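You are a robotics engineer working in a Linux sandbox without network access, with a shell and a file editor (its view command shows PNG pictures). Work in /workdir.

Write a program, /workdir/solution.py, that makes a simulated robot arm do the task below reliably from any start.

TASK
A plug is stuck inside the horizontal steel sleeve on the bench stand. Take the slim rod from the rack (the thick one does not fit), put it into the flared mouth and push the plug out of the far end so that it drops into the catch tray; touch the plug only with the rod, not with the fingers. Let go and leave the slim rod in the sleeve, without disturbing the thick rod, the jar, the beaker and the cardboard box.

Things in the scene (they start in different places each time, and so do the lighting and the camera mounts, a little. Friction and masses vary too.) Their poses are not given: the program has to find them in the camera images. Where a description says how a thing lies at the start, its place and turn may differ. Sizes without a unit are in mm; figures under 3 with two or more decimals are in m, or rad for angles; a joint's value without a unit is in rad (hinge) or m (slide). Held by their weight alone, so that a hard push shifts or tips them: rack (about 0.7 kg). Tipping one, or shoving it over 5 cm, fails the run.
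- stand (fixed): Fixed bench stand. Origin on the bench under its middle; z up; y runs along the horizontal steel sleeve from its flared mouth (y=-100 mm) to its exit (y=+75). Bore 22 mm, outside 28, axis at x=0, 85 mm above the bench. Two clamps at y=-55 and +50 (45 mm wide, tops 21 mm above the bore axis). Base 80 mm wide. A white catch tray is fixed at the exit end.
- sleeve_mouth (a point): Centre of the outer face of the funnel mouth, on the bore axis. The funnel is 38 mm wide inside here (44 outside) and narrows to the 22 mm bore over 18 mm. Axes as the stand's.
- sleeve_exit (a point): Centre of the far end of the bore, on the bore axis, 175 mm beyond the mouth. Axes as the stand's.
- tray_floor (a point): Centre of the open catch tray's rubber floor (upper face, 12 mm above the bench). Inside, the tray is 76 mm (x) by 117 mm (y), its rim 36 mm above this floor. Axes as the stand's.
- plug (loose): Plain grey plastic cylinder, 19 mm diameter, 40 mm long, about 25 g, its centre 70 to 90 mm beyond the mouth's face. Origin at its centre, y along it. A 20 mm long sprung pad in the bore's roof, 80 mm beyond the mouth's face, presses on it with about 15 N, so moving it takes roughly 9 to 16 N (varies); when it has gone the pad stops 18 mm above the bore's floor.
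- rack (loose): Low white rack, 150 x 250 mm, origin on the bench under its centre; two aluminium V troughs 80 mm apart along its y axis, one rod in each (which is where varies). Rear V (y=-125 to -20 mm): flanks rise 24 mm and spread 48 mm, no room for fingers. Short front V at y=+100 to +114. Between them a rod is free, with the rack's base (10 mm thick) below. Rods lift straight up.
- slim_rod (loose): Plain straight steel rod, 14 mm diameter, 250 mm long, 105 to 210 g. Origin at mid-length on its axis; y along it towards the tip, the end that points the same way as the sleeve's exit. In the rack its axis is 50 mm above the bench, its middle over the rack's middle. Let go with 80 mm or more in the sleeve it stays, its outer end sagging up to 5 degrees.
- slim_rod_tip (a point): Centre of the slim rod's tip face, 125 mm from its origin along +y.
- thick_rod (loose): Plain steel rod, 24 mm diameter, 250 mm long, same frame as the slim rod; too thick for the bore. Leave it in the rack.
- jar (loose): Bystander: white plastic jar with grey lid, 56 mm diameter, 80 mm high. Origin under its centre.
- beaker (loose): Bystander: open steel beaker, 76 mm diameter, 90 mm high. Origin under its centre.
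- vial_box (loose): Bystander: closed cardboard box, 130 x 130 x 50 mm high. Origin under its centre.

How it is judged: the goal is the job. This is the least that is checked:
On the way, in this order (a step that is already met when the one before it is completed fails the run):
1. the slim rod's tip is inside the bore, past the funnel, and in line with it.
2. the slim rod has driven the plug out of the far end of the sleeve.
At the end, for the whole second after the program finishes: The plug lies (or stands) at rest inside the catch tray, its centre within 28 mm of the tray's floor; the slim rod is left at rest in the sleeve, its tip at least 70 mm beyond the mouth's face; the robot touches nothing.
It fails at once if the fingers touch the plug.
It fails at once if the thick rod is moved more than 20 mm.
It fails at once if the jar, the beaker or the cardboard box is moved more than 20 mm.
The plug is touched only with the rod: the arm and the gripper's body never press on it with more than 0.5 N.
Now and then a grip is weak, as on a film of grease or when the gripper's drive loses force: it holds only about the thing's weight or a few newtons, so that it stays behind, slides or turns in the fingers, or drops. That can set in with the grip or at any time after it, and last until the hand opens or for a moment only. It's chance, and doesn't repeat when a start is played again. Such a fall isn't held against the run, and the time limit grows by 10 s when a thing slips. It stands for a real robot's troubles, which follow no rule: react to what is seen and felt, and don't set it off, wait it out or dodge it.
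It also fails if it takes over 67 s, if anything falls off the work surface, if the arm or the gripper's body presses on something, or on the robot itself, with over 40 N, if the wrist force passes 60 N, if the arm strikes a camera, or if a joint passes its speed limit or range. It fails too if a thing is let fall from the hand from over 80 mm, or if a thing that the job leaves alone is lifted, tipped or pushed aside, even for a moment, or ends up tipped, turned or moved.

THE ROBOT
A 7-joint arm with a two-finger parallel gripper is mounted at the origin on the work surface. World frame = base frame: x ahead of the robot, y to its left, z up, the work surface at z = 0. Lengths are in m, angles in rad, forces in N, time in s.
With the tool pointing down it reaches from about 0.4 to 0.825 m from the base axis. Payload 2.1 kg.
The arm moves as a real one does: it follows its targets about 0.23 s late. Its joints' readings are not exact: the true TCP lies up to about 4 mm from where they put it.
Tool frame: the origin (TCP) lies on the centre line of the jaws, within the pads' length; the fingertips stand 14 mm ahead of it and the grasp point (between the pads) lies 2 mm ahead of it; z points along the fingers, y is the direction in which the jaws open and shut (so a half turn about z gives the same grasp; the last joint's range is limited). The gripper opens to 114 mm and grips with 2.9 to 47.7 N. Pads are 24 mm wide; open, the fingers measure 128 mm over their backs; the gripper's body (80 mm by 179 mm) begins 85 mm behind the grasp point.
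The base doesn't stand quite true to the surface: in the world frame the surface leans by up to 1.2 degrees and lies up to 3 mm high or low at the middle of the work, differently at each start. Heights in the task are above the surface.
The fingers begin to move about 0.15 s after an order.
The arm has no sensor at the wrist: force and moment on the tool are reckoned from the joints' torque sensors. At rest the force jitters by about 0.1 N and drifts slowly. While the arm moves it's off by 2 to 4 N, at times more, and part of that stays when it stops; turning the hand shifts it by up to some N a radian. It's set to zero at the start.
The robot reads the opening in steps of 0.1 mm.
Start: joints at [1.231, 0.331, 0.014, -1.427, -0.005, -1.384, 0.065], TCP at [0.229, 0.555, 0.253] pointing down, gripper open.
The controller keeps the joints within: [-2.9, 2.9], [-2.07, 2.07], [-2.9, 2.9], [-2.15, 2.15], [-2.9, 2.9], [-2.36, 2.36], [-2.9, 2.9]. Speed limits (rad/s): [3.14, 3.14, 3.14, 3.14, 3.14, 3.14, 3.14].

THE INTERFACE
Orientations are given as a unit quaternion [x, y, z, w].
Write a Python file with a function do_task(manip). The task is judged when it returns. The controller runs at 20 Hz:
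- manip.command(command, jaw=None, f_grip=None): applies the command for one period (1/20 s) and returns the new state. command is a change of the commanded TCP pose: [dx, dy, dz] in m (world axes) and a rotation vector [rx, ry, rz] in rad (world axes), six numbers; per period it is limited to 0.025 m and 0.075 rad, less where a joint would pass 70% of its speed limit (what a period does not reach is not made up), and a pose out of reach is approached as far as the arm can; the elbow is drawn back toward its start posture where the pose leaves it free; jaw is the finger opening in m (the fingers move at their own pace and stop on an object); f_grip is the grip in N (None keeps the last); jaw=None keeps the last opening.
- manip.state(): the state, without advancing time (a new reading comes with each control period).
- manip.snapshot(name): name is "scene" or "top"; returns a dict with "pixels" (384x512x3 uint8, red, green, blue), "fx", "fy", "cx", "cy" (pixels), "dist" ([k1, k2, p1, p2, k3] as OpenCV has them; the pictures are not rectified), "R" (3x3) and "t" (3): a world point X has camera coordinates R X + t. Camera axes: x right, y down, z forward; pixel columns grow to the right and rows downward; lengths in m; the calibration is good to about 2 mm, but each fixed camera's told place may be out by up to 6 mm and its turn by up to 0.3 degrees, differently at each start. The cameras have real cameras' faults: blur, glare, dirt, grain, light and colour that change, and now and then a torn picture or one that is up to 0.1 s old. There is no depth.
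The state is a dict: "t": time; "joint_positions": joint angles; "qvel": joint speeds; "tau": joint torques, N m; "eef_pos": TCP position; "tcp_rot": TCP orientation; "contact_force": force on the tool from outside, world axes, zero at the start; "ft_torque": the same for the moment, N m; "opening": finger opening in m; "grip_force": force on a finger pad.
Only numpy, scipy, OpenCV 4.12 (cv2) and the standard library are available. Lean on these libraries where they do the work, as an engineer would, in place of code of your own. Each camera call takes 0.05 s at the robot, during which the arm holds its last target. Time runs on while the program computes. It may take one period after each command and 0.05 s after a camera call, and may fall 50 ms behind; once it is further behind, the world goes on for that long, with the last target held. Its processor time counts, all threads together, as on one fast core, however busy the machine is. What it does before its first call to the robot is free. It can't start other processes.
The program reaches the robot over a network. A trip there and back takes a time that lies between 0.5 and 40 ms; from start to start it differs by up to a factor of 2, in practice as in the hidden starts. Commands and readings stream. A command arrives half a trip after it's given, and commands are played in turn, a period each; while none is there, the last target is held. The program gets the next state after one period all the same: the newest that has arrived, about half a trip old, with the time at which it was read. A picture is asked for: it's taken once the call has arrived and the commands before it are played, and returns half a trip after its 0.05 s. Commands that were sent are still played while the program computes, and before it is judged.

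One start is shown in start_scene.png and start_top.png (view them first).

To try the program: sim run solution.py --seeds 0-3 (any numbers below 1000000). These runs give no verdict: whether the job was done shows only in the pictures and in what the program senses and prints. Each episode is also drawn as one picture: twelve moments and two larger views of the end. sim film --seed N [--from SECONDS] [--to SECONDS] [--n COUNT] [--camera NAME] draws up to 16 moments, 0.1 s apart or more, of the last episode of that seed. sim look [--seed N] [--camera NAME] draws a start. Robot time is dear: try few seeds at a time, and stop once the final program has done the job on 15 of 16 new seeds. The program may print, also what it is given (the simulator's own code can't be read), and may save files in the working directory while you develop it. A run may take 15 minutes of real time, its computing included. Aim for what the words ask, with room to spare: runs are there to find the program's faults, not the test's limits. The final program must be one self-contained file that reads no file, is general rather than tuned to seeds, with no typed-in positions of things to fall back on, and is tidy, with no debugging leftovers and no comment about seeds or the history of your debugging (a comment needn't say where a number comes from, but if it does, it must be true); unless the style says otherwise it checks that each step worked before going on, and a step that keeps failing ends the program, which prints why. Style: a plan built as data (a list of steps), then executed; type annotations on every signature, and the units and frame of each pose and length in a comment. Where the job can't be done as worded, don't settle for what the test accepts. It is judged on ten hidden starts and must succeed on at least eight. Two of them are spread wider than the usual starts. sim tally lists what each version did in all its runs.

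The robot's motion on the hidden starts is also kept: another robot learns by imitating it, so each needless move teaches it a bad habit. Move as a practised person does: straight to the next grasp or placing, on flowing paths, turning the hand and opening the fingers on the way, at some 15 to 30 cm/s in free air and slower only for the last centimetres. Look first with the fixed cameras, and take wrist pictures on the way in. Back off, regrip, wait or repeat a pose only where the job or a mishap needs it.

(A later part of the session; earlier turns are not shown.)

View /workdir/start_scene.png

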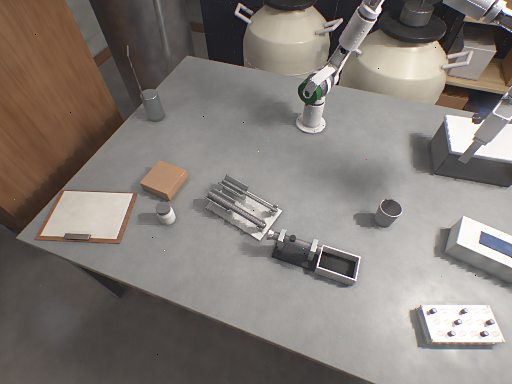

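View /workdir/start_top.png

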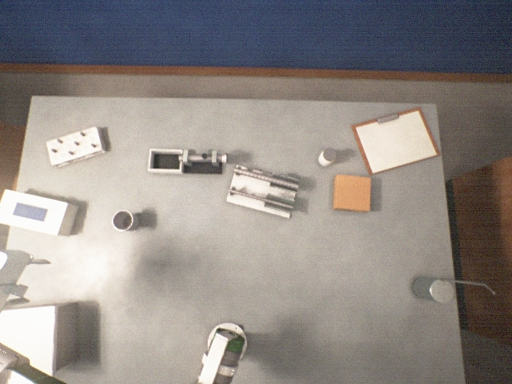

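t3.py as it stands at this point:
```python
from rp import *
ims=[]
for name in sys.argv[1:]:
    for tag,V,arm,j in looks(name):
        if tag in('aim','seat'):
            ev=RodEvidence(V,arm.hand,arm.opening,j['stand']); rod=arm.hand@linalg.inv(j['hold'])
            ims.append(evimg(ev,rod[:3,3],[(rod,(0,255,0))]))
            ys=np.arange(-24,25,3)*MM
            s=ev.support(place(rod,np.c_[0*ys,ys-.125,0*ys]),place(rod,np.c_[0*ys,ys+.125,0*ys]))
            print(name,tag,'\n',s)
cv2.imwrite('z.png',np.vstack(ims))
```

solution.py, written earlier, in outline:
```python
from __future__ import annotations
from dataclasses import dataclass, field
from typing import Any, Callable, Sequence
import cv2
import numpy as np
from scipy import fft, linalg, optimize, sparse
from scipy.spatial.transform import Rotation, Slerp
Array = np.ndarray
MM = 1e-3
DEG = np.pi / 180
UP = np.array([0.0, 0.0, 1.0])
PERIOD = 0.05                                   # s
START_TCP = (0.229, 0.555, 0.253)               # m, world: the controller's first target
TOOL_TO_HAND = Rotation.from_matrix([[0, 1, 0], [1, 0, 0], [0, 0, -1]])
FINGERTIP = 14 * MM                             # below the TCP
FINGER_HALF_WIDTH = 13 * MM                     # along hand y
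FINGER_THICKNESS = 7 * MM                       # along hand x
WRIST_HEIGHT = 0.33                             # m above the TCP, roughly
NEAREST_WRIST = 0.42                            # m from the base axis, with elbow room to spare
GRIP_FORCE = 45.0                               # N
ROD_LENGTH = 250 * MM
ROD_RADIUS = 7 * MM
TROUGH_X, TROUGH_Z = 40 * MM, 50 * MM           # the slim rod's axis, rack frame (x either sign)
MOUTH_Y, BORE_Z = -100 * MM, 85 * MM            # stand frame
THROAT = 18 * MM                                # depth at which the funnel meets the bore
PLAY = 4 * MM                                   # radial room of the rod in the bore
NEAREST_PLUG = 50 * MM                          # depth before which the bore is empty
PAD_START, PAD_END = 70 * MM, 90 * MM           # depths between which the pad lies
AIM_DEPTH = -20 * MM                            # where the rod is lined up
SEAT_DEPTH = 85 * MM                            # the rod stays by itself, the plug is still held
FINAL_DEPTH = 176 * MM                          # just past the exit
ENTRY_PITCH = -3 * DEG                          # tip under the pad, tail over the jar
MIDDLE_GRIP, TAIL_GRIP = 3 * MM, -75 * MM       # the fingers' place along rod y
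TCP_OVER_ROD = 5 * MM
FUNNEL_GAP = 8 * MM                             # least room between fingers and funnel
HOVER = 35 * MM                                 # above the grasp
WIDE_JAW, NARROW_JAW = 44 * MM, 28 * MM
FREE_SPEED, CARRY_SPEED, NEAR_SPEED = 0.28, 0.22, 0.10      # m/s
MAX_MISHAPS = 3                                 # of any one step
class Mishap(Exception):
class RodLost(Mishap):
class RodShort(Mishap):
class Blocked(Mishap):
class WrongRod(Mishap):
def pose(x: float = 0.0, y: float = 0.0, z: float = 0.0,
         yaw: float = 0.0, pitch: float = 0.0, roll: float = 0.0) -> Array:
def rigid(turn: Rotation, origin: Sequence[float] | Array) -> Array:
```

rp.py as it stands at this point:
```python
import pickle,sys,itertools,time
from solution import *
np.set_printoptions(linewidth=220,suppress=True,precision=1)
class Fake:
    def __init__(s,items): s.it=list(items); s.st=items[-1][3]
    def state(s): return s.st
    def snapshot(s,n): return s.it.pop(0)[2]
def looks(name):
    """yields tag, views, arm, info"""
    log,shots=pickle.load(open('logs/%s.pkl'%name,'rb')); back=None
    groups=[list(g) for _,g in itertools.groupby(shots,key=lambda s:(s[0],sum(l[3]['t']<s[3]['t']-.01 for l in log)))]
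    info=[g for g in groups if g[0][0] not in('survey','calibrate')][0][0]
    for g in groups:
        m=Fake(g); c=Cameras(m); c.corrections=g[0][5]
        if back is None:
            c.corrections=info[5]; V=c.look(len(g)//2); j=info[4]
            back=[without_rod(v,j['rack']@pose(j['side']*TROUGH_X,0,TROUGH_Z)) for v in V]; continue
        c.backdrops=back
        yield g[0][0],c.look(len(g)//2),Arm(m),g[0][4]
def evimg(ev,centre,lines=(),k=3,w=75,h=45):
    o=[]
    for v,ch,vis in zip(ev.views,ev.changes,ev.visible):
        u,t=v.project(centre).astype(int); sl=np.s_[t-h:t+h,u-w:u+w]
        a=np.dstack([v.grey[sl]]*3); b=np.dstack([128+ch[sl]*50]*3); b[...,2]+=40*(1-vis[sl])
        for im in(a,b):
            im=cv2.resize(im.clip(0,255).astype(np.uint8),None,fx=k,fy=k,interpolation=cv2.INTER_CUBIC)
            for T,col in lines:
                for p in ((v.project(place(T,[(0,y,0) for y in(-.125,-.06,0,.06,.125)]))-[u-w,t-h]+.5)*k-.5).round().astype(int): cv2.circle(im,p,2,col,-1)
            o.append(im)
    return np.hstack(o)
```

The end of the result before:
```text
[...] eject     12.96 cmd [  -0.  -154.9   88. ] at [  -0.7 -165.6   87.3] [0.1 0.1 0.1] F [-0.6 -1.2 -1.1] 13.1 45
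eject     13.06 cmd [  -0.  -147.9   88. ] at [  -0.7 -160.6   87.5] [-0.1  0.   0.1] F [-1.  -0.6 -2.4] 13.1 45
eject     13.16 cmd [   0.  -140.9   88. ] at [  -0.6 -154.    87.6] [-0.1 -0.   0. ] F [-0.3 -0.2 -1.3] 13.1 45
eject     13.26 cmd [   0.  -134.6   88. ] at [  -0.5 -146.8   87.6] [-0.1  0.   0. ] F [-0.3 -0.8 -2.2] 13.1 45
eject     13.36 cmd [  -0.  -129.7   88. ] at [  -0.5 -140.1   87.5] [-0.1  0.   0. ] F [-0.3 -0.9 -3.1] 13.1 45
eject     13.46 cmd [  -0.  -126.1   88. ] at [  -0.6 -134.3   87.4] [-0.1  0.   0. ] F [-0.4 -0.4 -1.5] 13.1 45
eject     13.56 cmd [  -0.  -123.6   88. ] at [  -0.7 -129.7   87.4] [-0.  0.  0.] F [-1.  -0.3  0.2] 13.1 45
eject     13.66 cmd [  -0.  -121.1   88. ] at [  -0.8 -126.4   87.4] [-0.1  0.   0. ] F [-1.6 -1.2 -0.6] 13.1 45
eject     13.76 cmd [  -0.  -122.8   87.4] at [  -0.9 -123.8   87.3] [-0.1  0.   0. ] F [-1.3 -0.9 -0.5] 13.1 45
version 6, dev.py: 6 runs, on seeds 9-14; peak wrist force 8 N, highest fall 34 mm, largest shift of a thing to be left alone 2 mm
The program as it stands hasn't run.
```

```bash
cd /workdir; export OMP_NUM_THREADS=1 OPENBLAS_NUM_THREADS=1; cat > diag.py <<'E'
from rp import *
from multiprocessing import Pool
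def one(name):
    log,shots=pickle.load(open('logs/%s.pkl'%name,'rb')); j=shots[-1][4]; o=name
    for tag,F in(('grasp',j['rack']),('regrip',j['stand'])):
        L=[l for l in log if l[0]==tag and l[2]==0.0]; I=linalg.inv(F)
        a=[l for l in L if l[3]['opening']>.022][-1][3]; b=L[-1][3]
        o+=' | %s d%s F%s'%(tag,(I[:3,:3]@(b['eef_pos']-a['eef_pos'])*1e3)[[0,2]],(I[:3,:3]@(b['contact_force']-a['contact_force']))[[0,2]])
    # rack displacement and hand fits
    m=Fake([s for s in shots if s[0]=='survey']); job=Job(Arm(m),Cameras(m)); survey(job)
    m=Fake([s for s in shots if s[0]=='calibrate']); job.cameras.manip=m; V=job.cameras.look(len(m.it)//2)
    st=[l for l in log if l[0]=='calibrate'][0][3]; m.st=st; arm=Arm(m)
    fits=[fit_hand(v,arm.hand,arm.opening) for v in V]
    o+=' hand '+' '.join('None' if f is None else str(v.extrinsic[:2,:3]@(f[:3,3]-arm.hand[:3,3])*1e3) for f,v in zip(fits,V))
    m=Fake([s for s in shots if s[0]=='leave'][-2:]); job.cameras.manip=m; v=job.cameras.look()[1]; s=job.sightings[3]
    mask=silhouette(v,place(s.frame@pose(-job.side*.04),corners(25,-125,0,40,65)),2)
    try: W=cv2.findTransformECC(s.view.grey,v.grey,np.eye(2,3,dtype=np.float32),cv2.MOTION_TRANSLATION,(3,30,1e-4),mask,1)[1][:,2]*3.6
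    except Exception: W=None
    return o+' rack moved %s side %d z %.1f %.1f'%(W,j['side'],j['rack'][2,3]*1e3,j['stand'][2,3]*1e3)
with Pool(4) as p: print(*p.map(one,sys.argv[1:]),sep='\n')
E
python3 diag.py r00{5..9} r01{0..4}
cat > t4.py <<'E'
from rp import *
import solution
D=[(n,tag,V,arm,j) for n in ['r%03d'%i for i in range(5,15)] for tag,V,arm,j in looks(n) if tag=='aim' or(tag=='seat' and n>'r008')]
for hy in eval(sys.argv[1]):
  solution.HY.update(hy); print(hy); out=[]
  for n,tag,V,arm,j in D:
    ev=RodEvidence(V,arm.hand,arm.opening,j['stand']); rod=arm.hand@linalg.inv(j['hold'])
    if tag=='aim':
        g=np.array(np.meshgrid(np.arange(-30,31,3)*MM,np.arange(-6,7,3)*MM,np.arange(-15,15.1,1.5)*DEG)).reshape(3,-1).T
    else: g=np.array(np.meshgrid(np.arange(-45,16,1.5)*MM,[0],np.arange(-3,3.1,1)*DEG)).reshape(3,-1).T
    s=ev.rate(rod,np.c_[0*g[:,0],g[:,:2]],0.,g[:,2]); b=g[s.argmax()]/[MM,MM,DEG]
    near=(abs(g[:,0])<7*MM)&(abs(g[:,2])<3.1*DEG)
    out.append('%s %s %s best %.2f lead %.3f'%(n,tag,b,s.max(),s[near].max()-s[(abs(g[:,0])>15*MM)|(abs(g[:,2])>6*DEG)].max()))
  print(*sorted(out,key=lambda o:o[5]),sep='\n')
E
python3 t4.py "[{},dict(u=.4),dict(u=1,c=8,b=0.05)]"
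```

```text
r005 | grasp d[-2.1 -0.8] F[-3.4  4.6] | regrip d[-0.5 -0.4] F[-2.6  0.6] hand [-1.2  1.5] [-1.9 -7.3] rack moved [-1.4  0.2] side 1 z -3.9 -1.3
r006 | grasp d[-1.1 -0.6] F[-4.2  5.9] | regrip d[0.7 0.1] F[-1.  -0.3] hand [-0.2  0.4] [-2.9 -5.4] rack moved [-0.2 -0. ] side 1 z -3.8 -2.6
r007 | grasp d[-0.2 -0.4] F[-0.1  4. ] | regrip d[-1.9 -0.2] F[-0.5  0.2] hand [0.9 4.9] [ 3.4 -7. ] rack moved [ 0.8 -0.7] side -1 z 0.4 0.9
r008 | grasp d[-2.2 -0.4] F[-2.1  6.5] | regrip d[-0.2  0.1] F[-1.8  1.7] hand [4.  1.9] [-4.6 -2.1] rack moved [0.3 0.3] side -1 z -4.6 -3.8
r009 | grasp d[-1.5 -0.4] F[-1.2  4. ] | regrip d[-2.1 -0.1] F[ 0.9 -0.1] hand [-4.7 -5.6] [ 4. -8.] rack moved None side 1 z -5.3 -6.0
r010 | grasp d[-1.  -0.4] F[-1.   3.6] | regrip d[-0. -0.] F[ 0.8 -0.3] hand [-2.2  4.4] [ 3.9 -3.7] rack moved [-1.3 -0.1] side -1 z -2.7 -2.5
r011 | grasp d[-0.4 -0.1] F[0.5 0. ] | regrip d[-0.6 -0.2] F[-0.3  0.3] hand [-1.9  7. ] [-2.  -7.7] rack moved [-0.6 -0.2] side -1 z -4.7 -3.1
r012 | grasp d[ 0.7 -0.4] F[1.1 2.6] | regrip d[-0.6 -0.2] F[0.1 1.5] hand [-4.8  1.3] [-1.1 -2.2] rack moved [ 0.8 -0.2] side 1 z -4.9 -3.6
r013 | grasp d[ 0.2 -0.4] F[-0.4  3.4] | regrip d[ 0.2 -0.2] F[-0.9  0.7] hand [-5.2 -3.6] [ 1.4 -8. ] rack moved None side 1 z -3.8 -2.7
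r014 | grasp d[ 0.8 -0.3] F[0.4 0.4] | regrip d[-0.8 -0.2] F[0.3 0.5] hand [-5.9 -0.1] [ 3.7 -4.5] rack moved None side -1 z -2.8 -3.2
{}
r005 aim [ 0.  -3.  -1.5] best 0.21 lead 0.069
r006 aim [-3.  0.  0.] best 0.18 lead 0.034
r007 aim [ 3.   0.  -1.5] best 0.24 lead 0.039
r008 aim [-3. -3.  0.] best 0.31 lead 0.058
r009 aim [27. -3. -3.] best 0.11 lead -0.012
r010 aim [-3.   0.  -1.5] best 0.18 lead 0.059
r011 aim [-6.  -6.  -1.5] best 0.15 lead 0.025
r012 aim [30.  6. -9.] best -0.03 lead -0.024
r013 aim [-9. -6. -3.] best 0.17 lead 0.031
r014 aim [0. 0. 6.] best 0.11 lead -0.006
r009 seat [ 4.5  0.  -3. ] best 0.10 lead 0.091
r010 seat [-4.5  0.  -3. ] best 0.15 lead 0.061
r011 seat [-1.5  0.  -3. ] best 0.18 lead 0.093
r012 seat [0. 0. 3.] best 0.04 lead 0.020
r013 seat [15.  0.  3.] best -0.00 lead 0.051
r014 seat [-3.  0.  3.] best 0.12 lead 0.058
{'u': 0.4}
r005 aim [ 0.  -3.  -1.5] best 0.34 lead 0.061
r006 aim [-3.  0.  0.] best 0.33 lead 0.036
r007 aim [ 3.   0.  -1.5] best 0.36 lead 0.030
r008 aim [-3. -3.  0.] best 0.43 lead 0.044
r009 aim [ 0.  -6.   1.5] best 0.21 lead 0.010
r010 aim [-3.   0.  -1.5] best 0.30 lead 0.058
r011 aim [-6.  -6.  -1.5] best 0.24 lead 0.035
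r012 aim [27.  6. -9.] best 0.04 lead -0.011
r013 aim [ 0.  -3.   1.5] best 0.23 lead 0.017
r014 aim [0. 0. 6.] best 0.22 lead 0.004
r009 seat [ 3.  0. -3.] best 0.13 lead 0.068
r010 seat [-4.5  0.  -3. ] best 0.21 lead 0.043
r011 seat [-1.5  0.  -3. ] best 0.20 lead 0.067
r012 seat [-10.5   0.    3. ] best 0.10 lead 0.000
r013 seat [0. 0. 3.] best 0.02 lead 0.023
r014 seat [-3.  0.  3.] best 0.18 lead 0.036
{'u': 1, 'c': 8, 'b': 0.05}
r005 aim [ 0.  -3.  -1.5] best 0.16 lead 0.063
r006 aim [-3.  0.  0.] best 0.12 lead 0.028
r007 aim [ 3.   0.  -1.5] best 0.18 lead 0.036
r008 aim [-3. -3.  0.] best 0.24 lead 0.058
r009 aim [27. -3. -3.] best 0.07 lead -0.022
r010 aim [-3.   0.  -1.5] best 0.12 lead 0.052
r011 aim [-6.  -6.  -1.5] best 0.12 lead 0.018
r012 aim [30.  3. -9.] best -0.05 lead -0.022
r013 aim [-9. -6. -3.] best 0.15 lead 0.031
r014 aim [ 6. -3.  9.] best 0.07 lead -0.013
r009 seat [ 4.5  0.  -3. ] best 0.09 lead 0.090
r010 seat [-1.5  0.  -2. ] best 0.12 lead 0.062
r011 seat [ 0.  0. -3.] best 0.17 lead 0.098
r012 seat [0. 0. 3.] best 0.02 lead 0.025
r013 seat [15.  0.  3.] best -0.01 lead 0.049
r014 seat [-3.  0.  3.] best 0.09 lead 0.062
```

```bash
cd /workdir; export OMP_NUM_THREADS=1 OPENBLAS_NUM_THREADS=1; sed -i 's/for v,ch,vis in zip(ev.views,ev.changes,ev.visible):/for v,lay in zip(ev.views,ev.layers):\n        ch,vis=lay[...,1],lay[...,2]/' rp.py; python3 t3.py r009 r012 r013 r014 >/dev/null
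```

View /workdir/z.png

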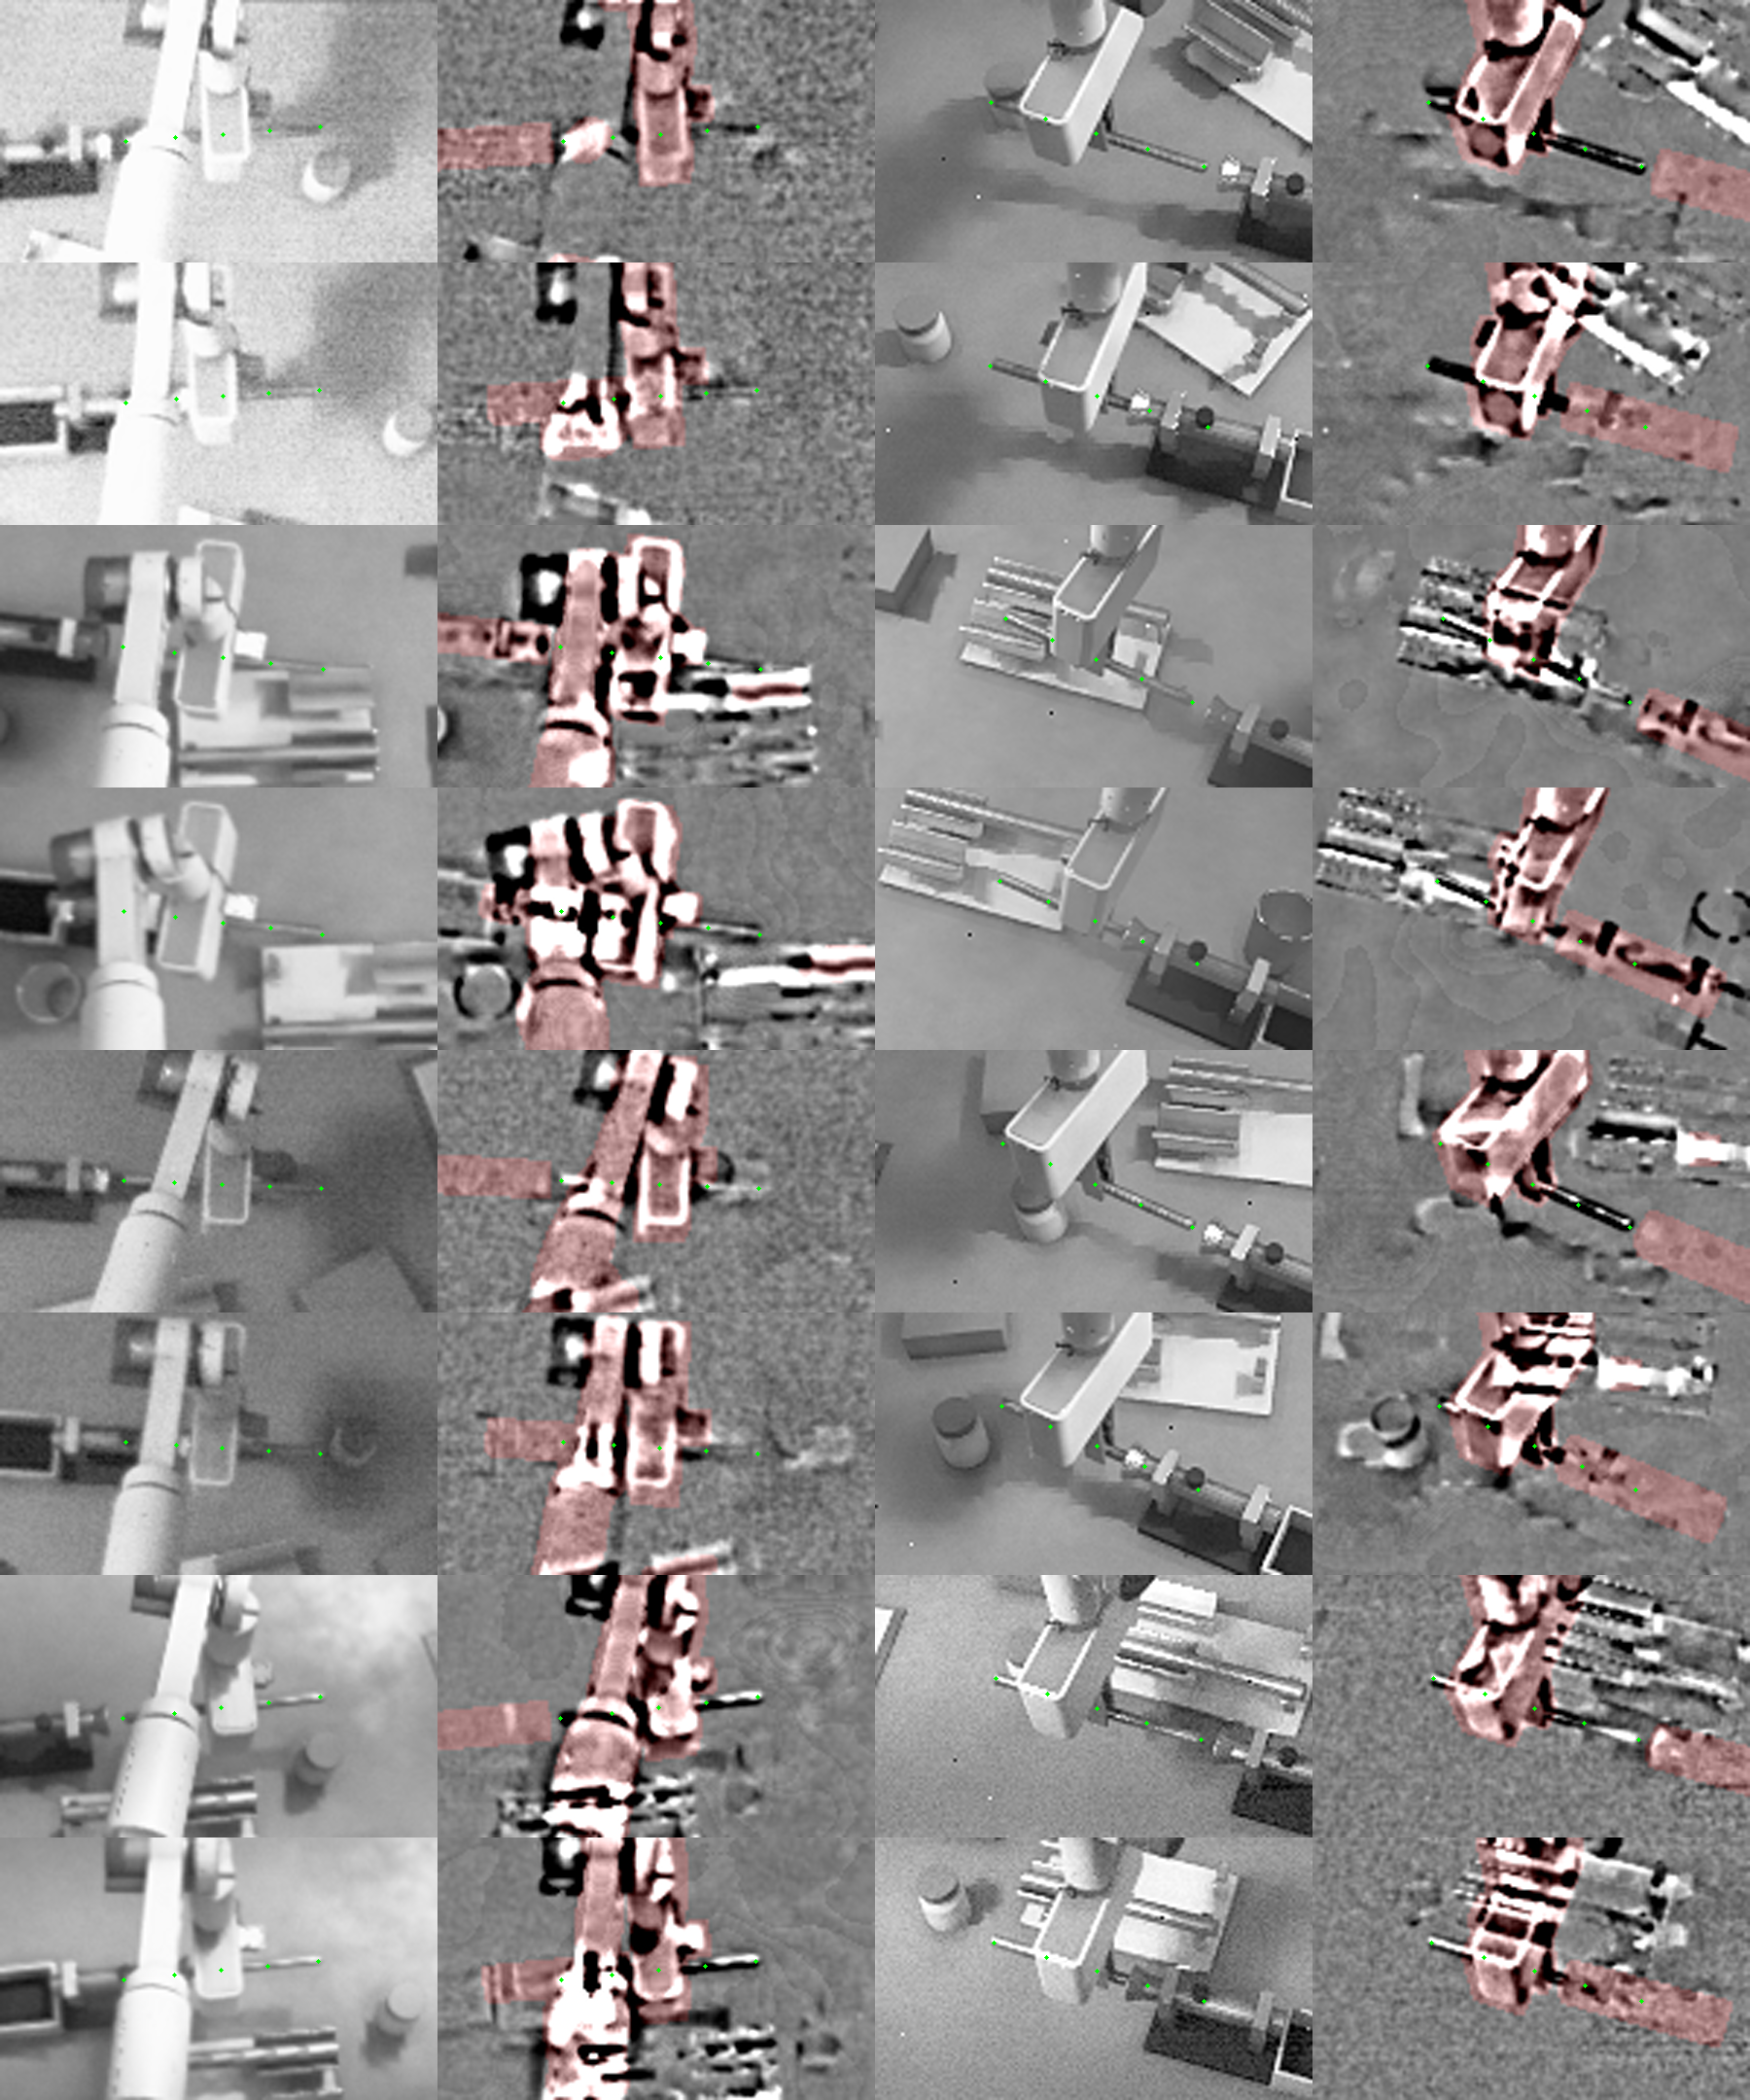

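```bash
cd /workdir; export OMP_NUM_THREADS=1 OPENBLAS_NUM_THREADS=1; cat > t5.py <<'E'
from rp import *
items=pickle.load(open('logs/cal.pkl','rb')); ims=[]
class F2:
    def __init__(s,st,sh): s.st=st; s.sh={k:list(v) for k,v in sh.items()}
    def state(s): return s.st
    def snapshot(s,n): return s.sh[n].pop(0)
back=[v.grey for v in Cameras(F2(*pickle.load(open('data/s022.pkl','rb')))).look(3)]
A=[];b=[]
for i,(sh,st) in enumerate(items):
    m=F2(st,sh); c=Cameras(m); c.backdrops=back; V=c.look(); arm=Arm(m)
    for k,v in enumerate(V):
        T=fit_hand(v,arm.hand,arm.opening)
        if T is None: print(i,k,None); continue
        d=v.extrinsic[:2,:3]@(T[:3,3]-arm.hand[:3,3])*1e3; print(i,k,d)
        P=place(v.extrinsic,place(arm.hand,(0,0,.16))); J=np.c_[np.eye(2),-P[:2]/P[2]]
        row=np.zeros((2,15)); row[:,:3]=J@v.extrinsic[:3,:3]@arm.hand[:3,:3]; row[:,3+6*k:6+6*k]=J; row[:,6+6*k:9+6*k]=J@np.cross(np.eye(3),P).T
        A.append(row); b.append(d)
        if k==1 and i in(1,2,3,4,9,8):
            u,w=v.project(place(T,(0,0,.04))).astype(int); z=8
            im=cv2.cvtColor(cv2.resize(v.grey[w-38:w+38,u-38:u+38],None,fx=z,fy=z,interpolation=cv2.INTER_CUBIC).clip(0,255).astype(np.uint8),cv2.COLOR_GRAY2BGR)
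            for p in ((v.project(place(T,np.array([(x,y,-14) for x in(-21,21) for y in(-12,12)]+[(x,y,100.3) for x in(-86,86) for y in(-21,21)])*MM))-[u-38,w-38]+.5)*z-.5).round().astype(int): cv2.circle(im,p,3,(0,0,255),-1)
            ims.append(im)
A=np.vstack(A);b=np.concatenate(b); N=A.T@A/.7**2+np.diag([1e-3]*3+[1/16]*12); x=np.linalg.solve(N,A.T@b/.7**2); print(x,np.sqrt(np.diag(np.linalg.inv(N)))[:3],(b-A@x).std())
cv2.imwrite('z.png',np.vstack([np.hstack(ims[:3]),np.hstack(ims[3:])]))
E
python3 t5.py
```

View /workdir/z.png

```text
0 0 [0.1 4.6]
0 1 [ 3.6 -6.9]
1 0 [0.8 5.2]
1 1 [ 4.4 -6.4]
2 0 [2.5 3.7]
2 1 [ 5.  -6.5]
3 0 [1.4 4.6]
3 1 [ 5.2 -7.2]
4 0 [2.5 5. ]
4 1 [ 4.2 -7.5]
5 0 [ 0.6 -2. ]
5 1 [ 4.7 -6.9]
6 0 [-0.3  4.2]
6 1 [ 5.3 -6.4]
7 0 [0.6 3.6]
7 1 [ 3.7 -5.5]
8 0 [3.  4.7]
8 1 [ 6.  -6.7]
9 0 [1.8 4.7]
9 1 [ 5.1 -6. ]
10 0 [1.1 4.6]
10 1 [ 4.2 -6.2]
11 0 [0.8 3. ]
11 1 [ 4.9 -6.6]
[ 0.   0.4  1.6  2.   3.2 -1.1 -0.7  0.3 -3.1  3.6 -5.9  3.4  0.   1.2  0.3] [0.3 0.3 0.6] 1.0297442032963604
```

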